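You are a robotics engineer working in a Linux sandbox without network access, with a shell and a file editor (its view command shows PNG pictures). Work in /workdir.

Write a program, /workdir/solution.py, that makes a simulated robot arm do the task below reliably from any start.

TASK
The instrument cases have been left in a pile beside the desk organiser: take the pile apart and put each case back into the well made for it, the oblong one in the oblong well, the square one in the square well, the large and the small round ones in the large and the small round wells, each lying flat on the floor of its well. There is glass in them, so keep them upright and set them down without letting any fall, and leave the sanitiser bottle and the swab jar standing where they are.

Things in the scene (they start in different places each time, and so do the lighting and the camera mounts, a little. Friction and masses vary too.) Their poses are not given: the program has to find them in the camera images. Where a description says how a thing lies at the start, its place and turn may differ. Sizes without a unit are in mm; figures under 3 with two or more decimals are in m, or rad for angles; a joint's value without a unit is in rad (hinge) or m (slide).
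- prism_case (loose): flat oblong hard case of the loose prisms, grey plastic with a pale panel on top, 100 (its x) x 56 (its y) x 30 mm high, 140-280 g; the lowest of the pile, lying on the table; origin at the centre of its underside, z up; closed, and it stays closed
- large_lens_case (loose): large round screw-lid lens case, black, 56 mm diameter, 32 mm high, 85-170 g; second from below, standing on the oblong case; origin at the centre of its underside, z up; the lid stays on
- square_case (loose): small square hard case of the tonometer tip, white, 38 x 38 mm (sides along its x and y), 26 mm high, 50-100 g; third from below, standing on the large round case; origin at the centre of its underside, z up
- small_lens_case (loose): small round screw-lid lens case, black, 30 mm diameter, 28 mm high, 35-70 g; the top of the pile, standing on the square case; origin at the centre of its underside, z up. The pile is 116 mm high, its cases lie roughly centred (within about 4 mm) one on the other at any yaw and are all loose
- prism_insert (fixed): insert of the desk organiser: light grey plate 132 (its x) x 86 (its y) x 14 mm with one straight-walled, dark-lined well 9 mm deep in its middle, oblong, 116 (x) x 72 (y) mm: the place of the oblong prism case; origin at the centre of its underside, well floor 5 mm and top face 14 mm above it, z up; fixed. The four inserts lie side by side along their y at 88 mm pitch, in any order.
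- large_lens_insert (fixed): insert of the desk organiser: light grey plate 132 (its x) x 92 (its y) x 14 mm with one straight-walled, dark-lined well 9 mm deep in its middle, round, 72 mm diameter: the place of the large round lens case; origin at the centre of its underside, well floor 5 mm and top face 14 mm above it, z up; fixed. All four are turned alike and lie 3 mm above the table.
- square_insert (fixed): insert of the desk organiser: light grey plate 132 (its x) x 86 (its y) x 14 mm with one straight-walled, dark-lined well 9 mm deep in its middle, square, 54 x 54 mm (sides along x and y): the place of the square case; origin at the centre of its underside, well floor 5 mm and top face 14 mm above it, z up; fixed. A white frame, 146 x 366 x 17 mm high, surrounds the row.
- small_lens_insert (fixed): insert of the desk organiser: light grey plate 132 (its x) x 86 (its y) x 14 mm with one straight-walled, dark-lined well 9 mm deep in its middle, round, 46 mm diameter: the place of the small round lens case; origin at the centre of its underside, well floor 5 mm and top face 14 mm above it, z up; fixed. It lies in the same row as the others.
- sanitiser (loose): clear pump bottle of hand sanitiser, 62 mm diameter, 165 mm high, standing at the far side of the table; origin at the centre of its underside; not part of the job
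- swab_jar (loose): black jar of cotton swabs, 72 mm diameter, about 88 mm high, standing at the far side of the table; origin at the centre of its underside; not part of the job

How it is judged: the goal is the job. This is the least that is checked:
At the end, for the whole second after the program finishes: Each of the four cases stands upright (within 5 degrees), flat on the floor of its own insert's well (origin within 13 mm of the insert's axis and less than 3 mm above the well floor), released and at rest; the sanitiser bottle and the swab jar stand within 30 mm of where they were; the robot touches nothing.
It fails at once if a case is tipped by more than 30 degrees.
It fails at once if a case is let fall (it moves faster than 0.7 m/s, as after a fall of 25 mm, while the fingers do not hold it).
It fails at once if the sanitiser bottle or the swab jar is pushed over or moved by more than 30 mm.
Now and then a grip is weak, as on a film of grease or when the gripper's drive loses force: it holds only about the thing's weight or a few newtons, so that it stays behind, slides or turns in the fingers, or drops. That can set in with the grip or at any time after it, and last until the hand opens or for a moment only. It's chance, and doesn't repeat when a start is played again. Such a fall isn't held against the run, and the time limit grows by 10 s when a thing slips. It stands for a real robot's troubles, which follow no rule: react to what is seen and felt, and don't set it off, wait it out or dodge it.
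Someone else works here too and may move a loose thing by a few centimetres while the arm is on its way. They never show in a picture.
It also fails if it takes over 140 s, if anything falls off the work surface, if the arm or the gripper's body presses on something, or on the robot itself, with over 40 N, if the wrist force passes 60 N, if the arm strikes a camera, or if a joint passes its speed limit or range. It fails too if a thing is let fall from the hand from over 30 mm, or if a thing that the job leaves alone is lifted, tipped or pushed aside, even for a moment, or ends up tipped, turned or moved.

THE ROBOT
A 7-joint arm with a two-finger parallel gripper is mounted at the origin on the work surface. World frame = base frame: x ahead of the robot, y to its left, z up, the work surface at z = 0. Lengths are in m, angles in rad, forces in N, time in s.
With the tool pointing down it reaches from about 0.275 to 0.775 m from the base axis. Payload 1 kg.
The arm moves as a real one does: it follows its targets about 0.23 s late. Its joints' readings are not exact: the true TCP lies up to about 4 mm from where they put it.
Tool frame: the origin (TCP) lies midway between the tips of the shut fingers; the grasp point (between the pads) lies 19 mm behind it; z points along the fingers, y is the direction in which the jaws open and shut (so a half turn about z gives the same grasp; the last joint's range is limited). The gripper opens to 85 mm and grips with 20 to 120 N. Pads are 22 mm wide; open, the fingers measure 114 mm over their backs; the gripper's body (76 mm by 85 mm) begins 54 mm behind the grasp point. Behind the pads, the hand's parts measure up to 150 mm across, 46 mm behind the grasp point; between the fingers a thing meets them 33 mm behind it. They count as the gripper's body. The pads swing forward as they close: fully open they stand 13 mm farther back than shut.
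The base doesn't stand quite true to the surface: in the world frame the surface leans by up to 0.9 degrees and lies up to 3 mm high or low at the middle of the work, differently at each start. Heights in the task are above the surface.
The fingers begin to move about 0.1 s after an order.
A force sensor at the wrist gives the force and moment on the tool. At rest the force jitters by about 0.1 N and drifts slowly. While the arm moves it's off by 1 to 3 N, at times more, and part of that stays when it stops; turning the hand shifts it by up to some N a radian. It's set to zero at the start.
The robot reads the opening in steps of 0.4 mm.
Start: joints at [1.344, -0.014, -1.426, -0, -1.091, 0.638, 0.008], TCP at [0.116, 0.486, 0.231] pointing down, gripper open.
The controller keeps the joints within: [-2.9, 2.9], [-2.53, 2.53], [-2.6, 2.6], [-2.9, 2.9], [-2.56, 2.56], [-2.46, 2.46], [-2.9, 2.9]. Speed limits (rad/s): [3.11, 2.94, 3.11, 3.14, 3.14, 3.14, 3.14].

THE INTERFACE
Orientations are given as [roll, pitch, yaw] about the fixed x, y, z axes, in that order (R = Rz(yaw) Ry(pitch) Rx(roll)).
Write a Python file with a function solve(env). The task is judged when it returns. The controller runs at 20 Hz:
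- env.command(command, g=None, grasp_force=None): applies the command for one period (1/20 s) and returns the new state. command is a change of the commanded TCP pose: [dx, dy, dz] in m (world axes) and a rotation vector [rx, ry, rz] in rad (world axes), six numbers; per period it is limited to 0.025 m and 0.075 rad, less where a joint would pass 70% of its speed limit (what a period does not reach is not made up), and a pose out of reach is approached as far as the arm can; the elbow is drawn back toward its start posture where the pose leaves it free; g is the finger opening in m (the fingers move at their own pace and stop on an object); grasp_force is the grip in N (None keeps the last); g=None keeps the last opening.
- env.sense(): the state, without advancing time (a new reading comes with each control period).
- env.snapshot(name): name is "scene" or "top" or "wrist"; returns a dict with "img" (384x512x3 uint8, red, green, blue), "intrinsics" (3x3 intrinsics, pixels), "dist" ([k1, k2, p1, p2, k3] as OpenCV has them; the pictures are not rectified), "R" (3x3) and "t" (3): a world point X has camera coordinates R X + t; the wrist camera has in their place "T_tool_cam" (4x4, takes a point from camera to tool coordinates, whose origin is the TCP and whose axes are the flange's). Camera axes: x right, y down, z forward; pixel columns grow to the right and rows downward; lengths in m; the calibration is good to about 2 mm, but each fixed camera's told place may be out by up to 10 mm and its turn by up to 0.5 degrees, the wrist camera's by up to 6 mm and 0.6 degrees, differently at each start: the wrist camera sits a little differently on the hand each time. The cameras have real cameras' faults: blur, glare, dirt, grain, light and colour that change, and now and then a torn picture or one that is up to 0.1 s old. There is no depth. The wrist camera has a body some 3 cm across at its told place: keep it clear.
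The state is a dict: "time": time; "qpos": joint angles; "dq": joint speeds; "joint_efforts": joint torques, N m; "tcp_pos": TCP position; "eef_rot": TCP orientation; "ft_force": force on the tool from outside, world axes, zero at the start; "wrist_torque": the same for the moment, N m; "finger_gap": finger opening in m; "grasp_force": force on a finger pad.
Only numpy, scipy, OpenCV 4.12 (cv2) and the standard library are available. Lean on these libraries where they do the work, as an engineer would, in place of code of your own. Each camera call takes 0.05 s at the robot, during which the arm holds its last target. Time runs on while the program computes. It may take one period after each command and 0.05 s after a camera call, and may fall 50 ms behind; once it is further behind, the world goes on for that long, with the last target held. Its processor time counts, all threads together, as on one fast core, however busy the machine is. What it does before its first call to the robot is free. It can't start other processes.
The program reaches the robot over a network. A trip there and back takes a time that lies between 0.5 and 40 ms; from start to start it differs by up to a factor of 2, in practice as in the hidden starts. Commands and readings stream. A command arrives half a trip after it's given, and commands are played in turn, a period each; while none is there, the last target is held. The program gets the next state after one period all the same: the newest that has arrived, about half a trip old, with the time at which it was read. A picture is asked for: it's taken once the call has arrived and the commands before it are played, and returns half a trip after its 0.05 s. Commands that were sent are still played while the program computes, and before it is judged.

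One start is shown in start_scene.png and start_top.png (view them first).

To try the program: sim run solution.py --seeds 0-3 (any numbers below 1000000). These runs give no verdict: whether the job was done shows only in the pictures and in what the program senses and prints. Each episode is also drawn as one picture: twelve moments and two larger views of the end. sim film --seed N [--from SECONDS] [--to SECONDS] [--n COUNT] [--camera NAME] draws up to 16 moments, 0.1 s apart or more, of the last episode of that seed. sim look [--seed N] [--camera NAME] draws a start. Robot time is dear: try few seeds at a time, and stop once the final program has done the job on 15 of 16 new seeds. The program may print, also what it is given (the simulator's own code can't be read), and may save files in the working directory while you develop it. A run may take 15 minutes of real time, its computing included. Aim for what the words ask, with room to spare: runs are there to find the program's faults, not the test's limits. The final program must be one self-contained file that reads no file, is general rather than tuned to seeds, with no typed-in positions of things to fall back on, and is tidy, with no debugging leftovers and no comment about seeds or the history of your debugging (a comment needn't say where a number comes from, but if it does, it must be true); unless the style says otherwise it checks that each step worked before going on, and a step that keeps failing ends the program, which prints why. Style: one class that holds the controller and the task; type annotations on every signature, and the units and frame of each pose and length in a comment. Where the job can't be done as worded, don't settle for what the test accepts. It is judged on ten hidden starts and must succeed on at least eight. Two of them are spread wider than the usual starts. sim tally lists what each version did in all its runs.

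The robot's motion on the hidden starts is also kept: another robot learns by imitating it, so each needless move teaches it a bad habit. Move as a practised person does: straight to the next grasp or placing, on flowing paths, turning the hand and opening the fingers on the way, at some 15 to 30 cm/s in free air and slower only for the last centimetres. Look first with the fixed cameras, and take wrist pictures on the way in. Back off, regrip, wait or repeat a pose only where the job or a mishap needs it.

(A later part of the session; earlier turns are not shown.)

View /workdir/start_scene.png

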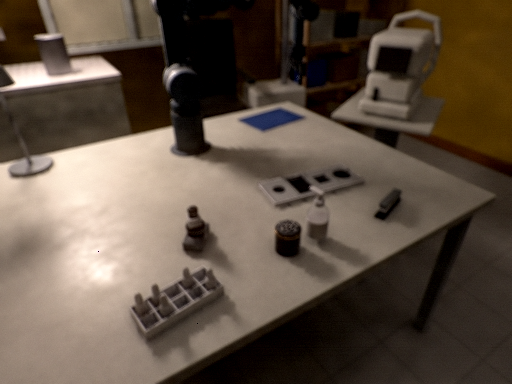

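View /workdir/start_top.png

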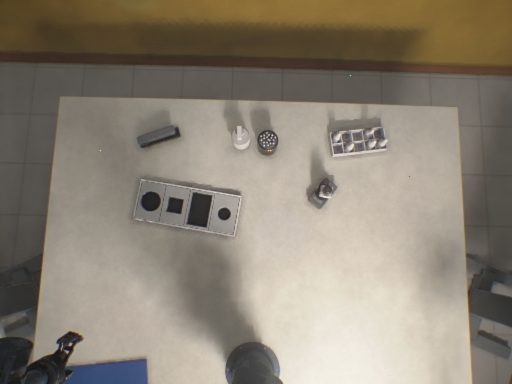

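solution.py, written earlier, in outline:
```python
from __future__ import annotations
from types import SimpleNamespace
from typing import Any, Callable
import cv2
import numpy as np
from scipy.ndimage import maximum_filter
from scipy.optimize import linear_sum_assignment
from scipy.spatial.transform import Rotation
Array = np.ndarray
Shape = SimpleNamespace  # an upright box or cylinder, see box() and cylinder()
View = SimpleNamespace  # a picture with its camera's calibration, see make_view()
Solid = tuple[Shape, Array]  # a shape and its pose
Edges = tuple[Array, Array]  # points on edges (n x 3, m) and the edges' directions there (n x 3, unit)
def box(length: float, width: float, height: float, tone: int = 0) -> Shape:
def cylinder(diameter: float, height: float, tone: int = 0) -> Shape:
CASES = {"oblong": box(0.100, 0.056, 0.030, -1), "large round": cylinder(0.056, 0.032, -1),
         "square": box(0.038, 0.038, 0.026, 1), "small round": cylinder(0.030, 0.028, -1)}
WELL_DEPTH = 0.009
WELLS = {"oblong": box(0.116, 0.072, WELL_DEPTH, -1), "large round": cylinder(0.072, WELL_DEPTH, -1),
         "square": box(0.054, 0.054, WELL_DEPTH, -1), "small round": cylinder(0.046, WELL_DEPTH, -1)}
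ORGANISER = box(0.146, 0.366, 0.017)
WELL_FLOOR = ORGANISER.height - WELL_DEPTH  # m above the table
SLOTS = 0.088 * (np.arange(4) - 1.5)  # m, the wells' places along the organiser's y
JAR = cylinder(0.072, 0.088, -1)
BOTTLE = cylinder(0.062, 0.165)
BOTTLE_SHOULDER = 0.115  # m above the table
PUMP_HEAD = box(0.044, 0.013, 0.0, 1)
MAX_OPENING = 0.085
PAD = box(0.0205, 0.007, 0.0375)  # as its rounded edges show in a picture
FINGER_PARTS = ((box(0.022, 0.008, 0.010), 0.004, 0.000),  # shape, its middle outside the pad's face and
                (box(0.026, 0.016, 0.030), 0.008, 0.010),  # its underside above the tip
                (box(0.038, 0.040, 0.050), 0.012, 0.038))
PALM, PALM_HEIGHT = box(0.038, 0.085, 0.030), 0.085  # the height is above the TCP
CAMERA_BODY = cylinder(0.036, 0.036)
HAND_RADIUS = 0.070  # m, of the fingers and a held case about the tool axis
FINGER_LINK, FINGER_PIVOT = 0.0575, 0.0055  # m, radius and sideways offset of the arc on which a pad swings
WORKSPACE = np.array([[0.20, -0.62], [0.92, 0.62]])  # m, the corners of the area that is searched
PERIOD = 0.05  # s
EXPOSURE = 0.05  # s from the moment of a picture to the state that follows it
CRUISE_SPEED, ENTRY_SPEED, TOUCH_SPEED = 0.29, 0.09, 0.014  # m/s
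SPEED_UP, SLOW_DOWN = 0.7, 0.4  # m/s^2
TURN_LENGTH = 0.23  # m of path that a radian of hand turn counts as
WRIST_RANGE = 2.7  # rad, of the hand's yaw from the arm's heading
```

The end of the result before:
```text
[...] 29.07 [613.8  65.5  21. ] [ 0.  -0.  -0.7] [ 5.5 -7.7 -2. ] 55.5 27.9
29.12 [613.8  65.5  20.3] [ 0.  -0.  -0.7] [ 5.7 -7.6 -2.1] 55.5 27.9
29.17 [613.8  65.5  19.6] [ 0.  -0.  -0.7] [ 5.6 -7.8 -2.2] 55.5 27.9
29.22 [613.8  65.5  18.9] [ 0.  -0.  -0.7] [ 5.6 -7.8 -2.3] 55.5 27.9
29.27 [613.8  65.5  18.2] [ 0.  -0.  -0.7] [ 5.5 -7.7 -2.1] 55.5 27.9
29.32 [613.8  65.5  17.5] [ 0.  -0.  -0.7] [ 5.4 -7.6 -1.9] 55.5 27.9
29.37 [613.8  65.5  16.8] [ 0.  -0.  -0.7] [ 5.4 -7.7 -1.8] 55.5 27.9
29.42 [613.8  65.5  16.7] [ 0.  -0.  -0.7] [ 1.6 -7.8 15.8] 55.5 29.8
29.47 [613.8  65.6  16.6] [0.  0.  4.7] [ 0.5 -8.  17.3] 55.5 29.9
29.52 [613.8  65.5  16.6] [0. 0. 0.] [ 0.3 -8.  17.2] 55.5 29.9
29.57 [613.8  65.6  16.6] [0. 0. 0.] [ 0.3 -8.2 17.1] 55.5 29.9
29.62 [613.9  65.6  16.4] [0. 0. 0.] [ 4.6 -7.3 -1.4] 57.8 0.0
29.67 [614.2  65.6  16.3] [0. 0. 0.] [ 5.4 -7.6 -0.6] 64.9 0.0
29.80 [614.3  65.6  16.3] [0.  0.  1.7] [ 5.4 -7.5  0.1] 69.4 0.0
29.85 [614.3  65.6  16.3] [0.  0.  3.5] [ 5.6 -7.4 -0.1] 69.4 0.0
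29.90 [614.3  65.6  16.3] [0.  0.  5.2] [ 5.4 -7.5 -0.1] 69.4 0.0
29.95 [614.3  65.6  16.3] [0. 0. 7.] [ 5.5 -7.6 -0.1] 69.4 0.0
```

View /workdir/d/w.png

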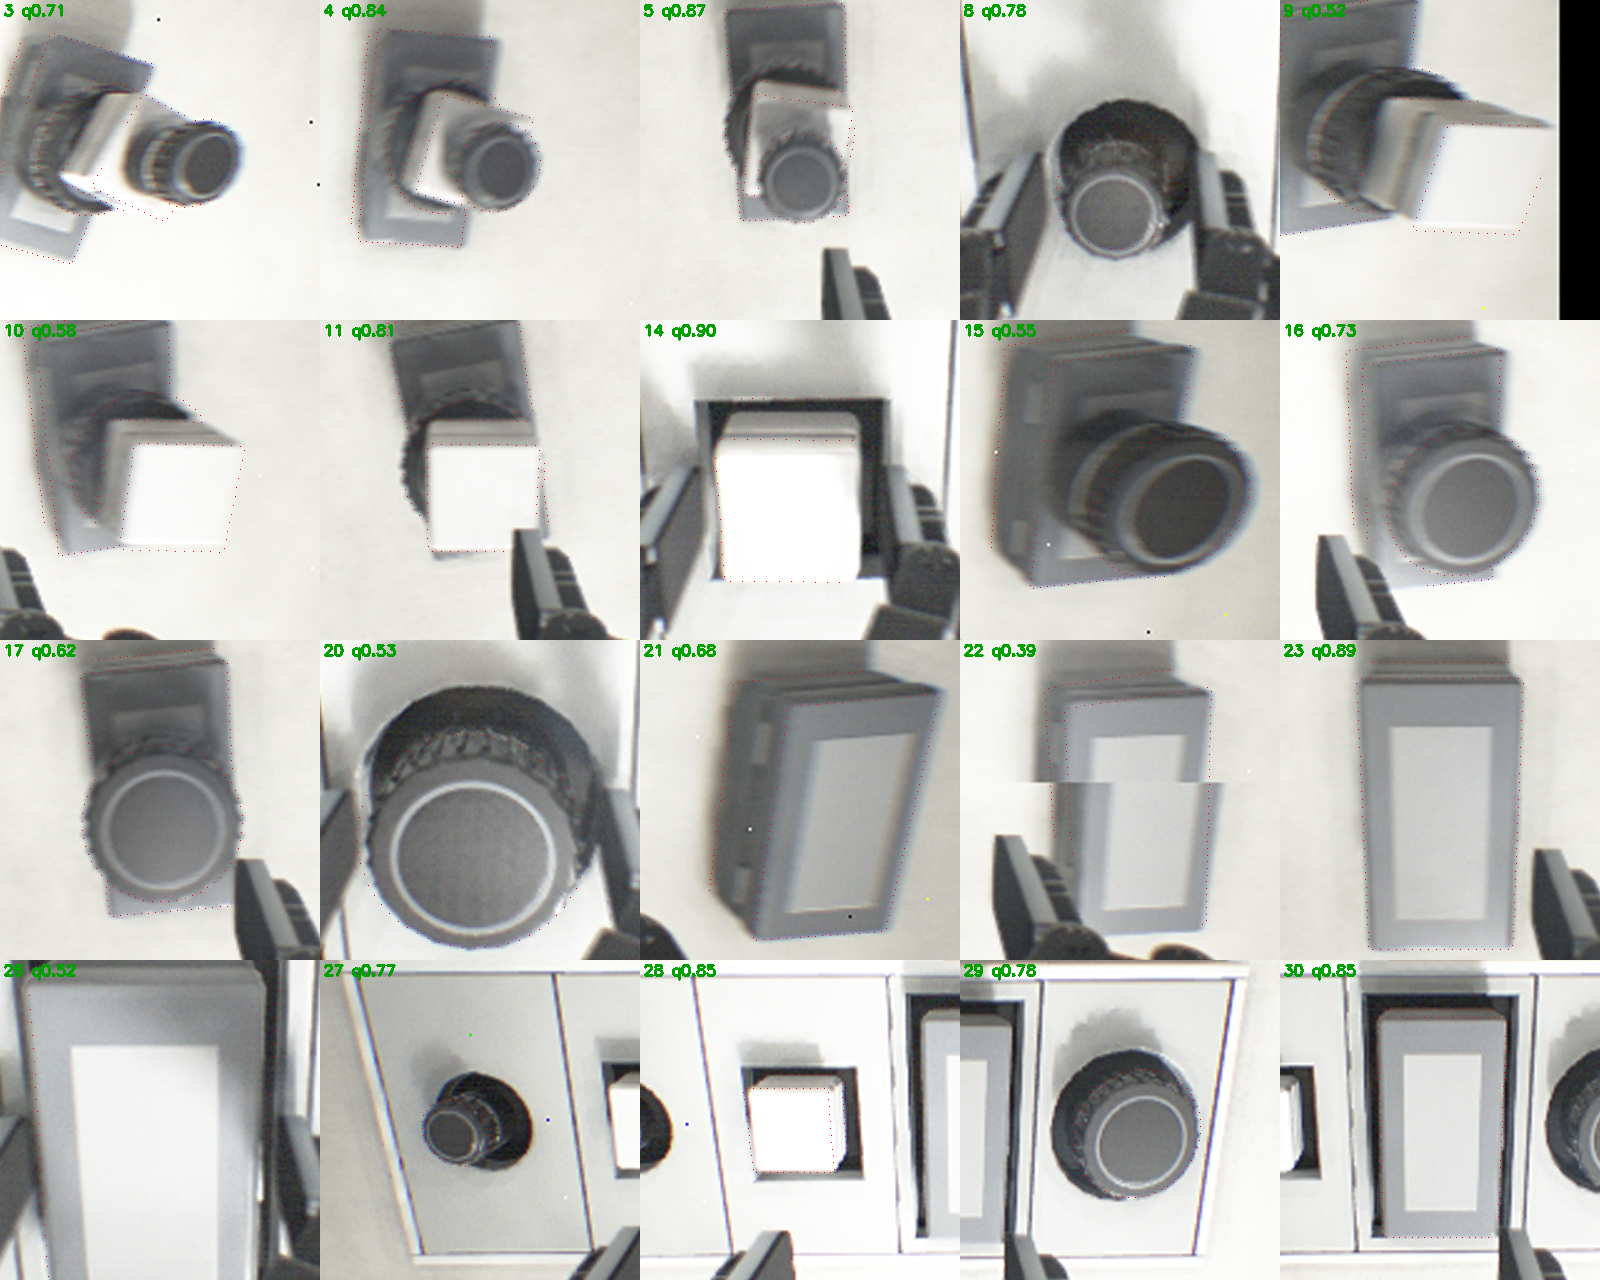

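```bash
cd /workdir; cat > t4.py <<'E'
import pickle
from solution import *
from scipy.optimize import least_squares
np.set_printoptions(precision=2,suppress=True,linewidth=200)
L=pickle.load(open('d/r0.pkl','rb'))
def getview(L,i):
    n,a,c,b=L['pics'][i]
    it=iter([a,b]);o=CaseSorter.__new__(CaseSorter);o.env=SimpleNamespace(sense=lambda:next(it),snapshot=lambda n:c);o.camera=L['camera'];return o.wrist_view()
def ring(v,c,r,z):
    c=np.array(c,float)
    for _ in range(4):
        a=np.linspace(0,6.283,60,endpoint=False);n=np.c_[np.cos(a),np.sin(a),0*a];rs=r+np.arange(-.002,.002,.0001)
        X=np.array([*c,z])+n[:,None]*rs[:,None];p=cv2.GaussianBlur(sample(v,project(v,X)),(0,0),3,sigmaY=.5)
        P=X[np.arange(60),p.argmax(1),:2]
        s=least_squares(lambda x:np.linalg.norm(P-x[:2],axis=1)-x[2],[*c,r],loss='cauchy',f_scale=.0003).x;c=s[:2];r=s[2]
    return c*1e3,round(r*1e3,2),'range',round((v.eye[2]-z)*1e3),v.velocity*1e3
for i,c,z in((4,(.526,-.253),.114),(5,(.526,-.253),.114),(8,(.654,.239),.037),(27,(.649,.241),.037)):print(i,ring(getview(L,i),c,.0118,z),L['pics'][i][3]['tcp_pos']*1e3)
for i,c,z in((15,(.526,-.251),.060),(16,(.527,-.251),.060),(17,(.527,-.250),.060),(20,(.601,-.0217),.041),(29,(.601,-.017),.041)):print(i,ring(getview(L,i),c,.0215,z),L['pics'][i][3]['tcp_pos']*1e3)
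Q={'pics':pickle.load(open('d/q0.pkl','rb'))[1],'camera':L['camera']}
for i in(13,17,19,25,27,30):print('q',i,ring(getview(Q,i),(.527,-.2528),.0118,.114))
ims=[cv2.resize(L['pics'][i][2]['img'][120:340,130:350,::-1],None,fx=3,fy=3,interpolation=cv2.INTER_CUBIC) for i in(8,14,20,26)]
cv2.imwrite('d/w.png',np.vstack([np.hstack(ims[:2]),np.hstack(ims[2:])]))
E
python3 t4.py
```

View /workdir/d/w.png

```text
4 (array([ 527.2 , -252.05]), np.float64(17.89), 'range', 188, array([ 108.31, -211.85,  -49.42])) [ 484.37 -171.2   159.61]
5 (array([ 522.3 , -255.07]), np.float64(14.68), 'range', 166, array([  62.17, -120.36,  -70.65])) [ 516.25 -234.39  136.36]
8 (array([655.75, 237.93]), np.float64(8.26), 'range', 124, array([ 0.16,  0.02, -0.03])) [648.44 240.24  21.53]
27 (array([648.22, 243.1 ]), np.float64(10.83), 'range', 232, array([-3.86,  2.47, 10.63])) [617.5   86.64 130.18]
15 (array([ 526.62, -251.63]), np.float64(19.9), 'range', 176, array([ -72.53, -279.87,   21.77])) [577.6  -63.91  97.15]
16 (array([ 526.25, -251.67]), np.float64(20.01), 'range', 179, array([ -70.01, -257.52,   -0.3 ])) [ 551.38 -163.18   99.66]
17 (array([ 526.91, -250.24]), np.float64(19.86), 'range', 166, array([ -31.13, -130.43,  -90.29])) [ 530.22 -235.63   81.63]
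20 (array([596.79, -20.8 ]), np.float64(19.87), 'range', 116, array([0.83, 0.04, 0.84])) [596.83 -20.6   17.19]
29 (array([596.87, -19.77]), np.float64(19.7), 'range', 229, array([0.88, 1.4 , 6.26])) [617.46  86.85 131.17]
q 13 (array([ 525.7 , -252.28]), np.float64(10.67), 'range', 246, array([-0.09, -0.93, -0.08]))
q 17 (array([ 525.95, -252.63]), np.float64(10.67), 'range', 204, array([  3.44,  -1.55, -64.59]))
q 19 (array([ 525.86, -252.75]), np.float64(10.69), 'range', 186, array([ 0.13,  0.02, -0.52]))
q 25 (array([ 523.15, -255.8 ]), np.float64(13.98), 'range', 186, array([ 0.07, -0.07,  0.  ]))
q 27 (array([ 525.02, -256.  ]), np.float64(13.27), 'range', 186, array([ 0.21, -0.07,  0.26]))
q 30 (array([ 525.61, -250.97]), np.float64(12.82), 'range', 186, array([-0.12, -0.01, -0.07]))
```

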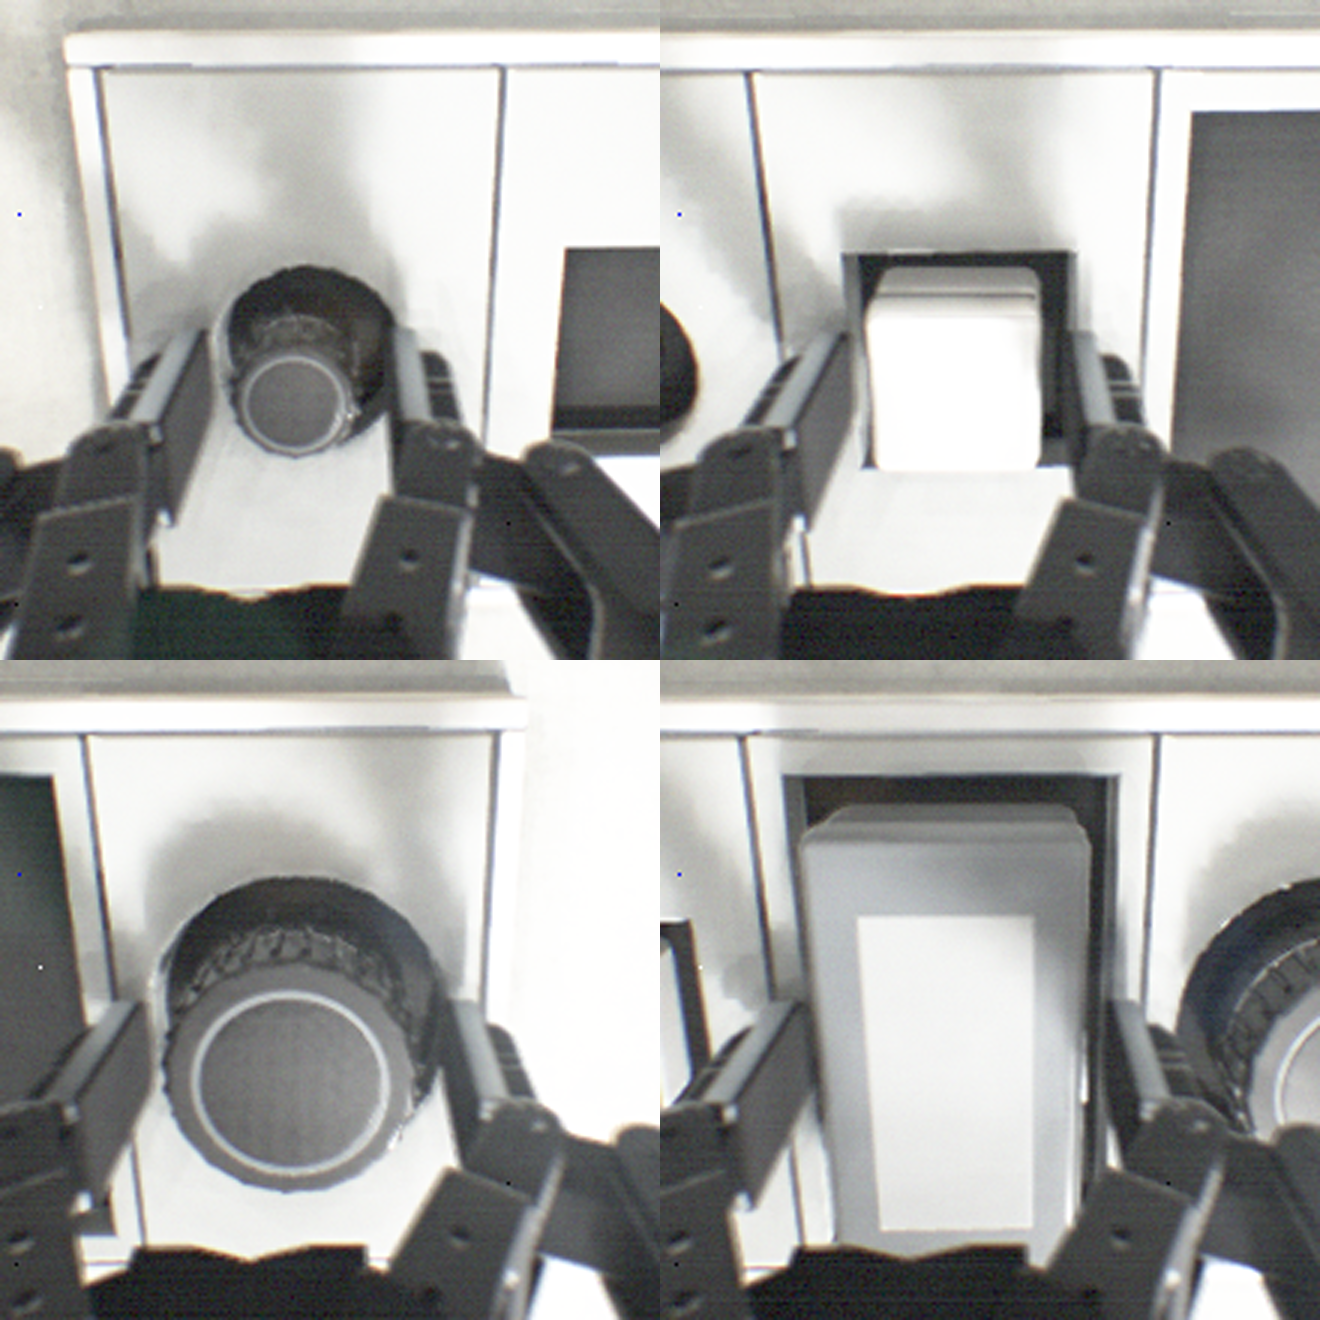

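```bash
cd /workdir; cat > t5.py <<'E'
import pickle
from solution import *
L=pickle.load(open('d/r0.pkl','rb'))
def getview(L,i):
    n,a,c,b=L['pics'][i]
    it=iter([a,b]);o=CaseSorter.__new__(CaseSorter);o.env=SimpleNamespace(sense=lambda:next(it),snapshot=lambda n:c);o.camera=L['camera'];return o.wrist_view()
ims=[]
for i,p in((23,(.5245,-.251,.0282,3.0369)),(26,(.6143,.0656,.039,-.199)),(30,(.6143,.0656,.039,-.199)),(11,(.5265,-.2515,.0862,1.2655)),(14,(.631,.152,.035,-.2)),(17,(.5269,-.2502,.06,0)),(8,(.6484,.2402,.037,0))):
    v=getview(L,i);g=np.arange(-.06,.06,.00025);X,Y=np.meshgrid(-g,-g,indexing='ij')
    im=sample(v,project(v,np.dstack([X,Y,0*X])@turn(p[3]).T+p[:3]))
    for nm,pr in(('x',im[220:260,:].T if 0 else im[:,225:255].mean(1)),('y',im[225:255].mean(0))):
        d=np.gradient(cv2.GaussianBlur(pr[:,None],(0,0),1.5)[:,0]);k=[j for j in range(1,479) if abs(d[j])>1.5 and abs(d[j])>=abs(d[j-1]) and abs(d[j])>abs(d[j+1])]
        print(i,nm,[(round(float(-g[j]*1e3),1),int(d[j])) for j in k])
    ims.append(im.astype('u1'))
ims.append(ims[0]*0)
cv2.imwrite('d/w.png',np.vstack([np.hstack(ims[:4]),np.hstack(ims[4:])]))
E
python3 t5.py
```

View /workdir/d/w.png

```text
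23 x [(47.0, -3), (35.7, 3), (-34.5, -8), (-48.0, -8), (-49.8, 4), (-51.3, -3), (-52.3, 2), (-54.3, -2), (-57.3, 1)]
23 y [(27.7, -6), (25.2, 2), (17.2, 3), (-16.8, -3), (-24.8, -2), (-27.8, 5), (-30.5, 2)]
26 x [(55.7, 9), (52.5, 7), (50.2, -1), (48.7, 4), (35.2, 9), (-36.0, -6), (-40.8, -12), (-44.8, 1), (-46.3, -1), (-54.5, 1), (-55.8, -2)]
26 y [(56.7, -6), (54.5, -12), (51.7, 3), (49.5, 3), (45.0, -3), (29.0, -2), (26.7, 9), (17.0, 7), (-17.3, -4), (-24.8, 1), (-26.3, -8), (-27.5, 9), (-29.0, -29), (-30.8, 7), (-32.5, -6), (-39.3, 7), (-45.3, -7), (-59.3, 2)]
30 x [(59.0, -11), (53.2, 9), (48.5, 9), (34.5, 7), (-35.3, -7), (-48.8, 4), (-55.0, -13), (-56.8, 13)]
30 y [(56.5, 21), (42.7, -11), (41.2, 6), (34.7, -17), (32.5, -10), (28.7, 12), (17.5, 8), (-16.5, -8), (-27.8, -18), (-29.8, 5), (-32.5, 24), (-38.3, -19), (-40.3, 14), (-47.3, -21), (-54.0, -1), (-57.5, 1)]
11 x [(24.0, -8), (23.2, -8), (18.2, 12), (-19.5, -9), (-21.8, 6)]
11 y [(20.7, -1), (18.2, -2), (16.5, 6), (-19.0, -11), (-22.0, -2), (-23.3, 3), (-27.5, -10), (-33.0, 3), (-45.3, -2), (-56.8, 3), (-59.0, -2)]
14 x [(43.5, -2), (42.2, -1), (37.0, -1), (35.5, -1), (33.0, -18), (30.2, 15), (26.2, 5), (25.0, -7), (23.5, 9), (19.5, 2), (-16.8, -1), (-48.0, -17)]
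14 y [(57.2, 13), (44.7, -7), (39.7, 5), (34.7, -5), (22.5, 9), (19.7, -4), (18.0, 12), (-18.8, -28), (-21.8, -2), (-23.5, 2), (-28.3, 10), (-34.3, -10), (-41.3, 16), (-47.8, -24)]
17 x [(55.2, -1), (53.2, -4), (51.5, 1), (40.5, 3), (35.5, -1), (30.7, 1), (29.0, -1), (25.7, 3), (20.7, 7), (18.7, -7), (-18.0, 4), (-20.8, -5), (-24.3, 4), (-28.5, 4)]
17 y [(26.0, -10), (21.5, 4), (18.2, -3), (-18.3, 3), (-21.3, -3), (-26.5, 9)]
8 x [(40.7, -2), (28.2, -14), (19.5, 4), (11.0, 7), (9.2, -7), (-10.3, 8), (-11.8, -3), (-13.3, 12), (-48.0, -18), (-57.5, -1)]
8 y [(52.0, -5), (47.0, -1), (45.0, -1), (37.5, 1), (33.2, 5), (31.0, -6), (19.0, 5), (13.5, -12), (11.5, 6), (10.0, -5), (-9.5, 6), (-11.3, -6), (-13.0, -8), (-15.0, -3), (-20.5, 2), (-23.5, 10), (-29.5, -12), (-34.8, 16), (-42.3, -12), (-44.0, 13), (-58.0, -21)]
```

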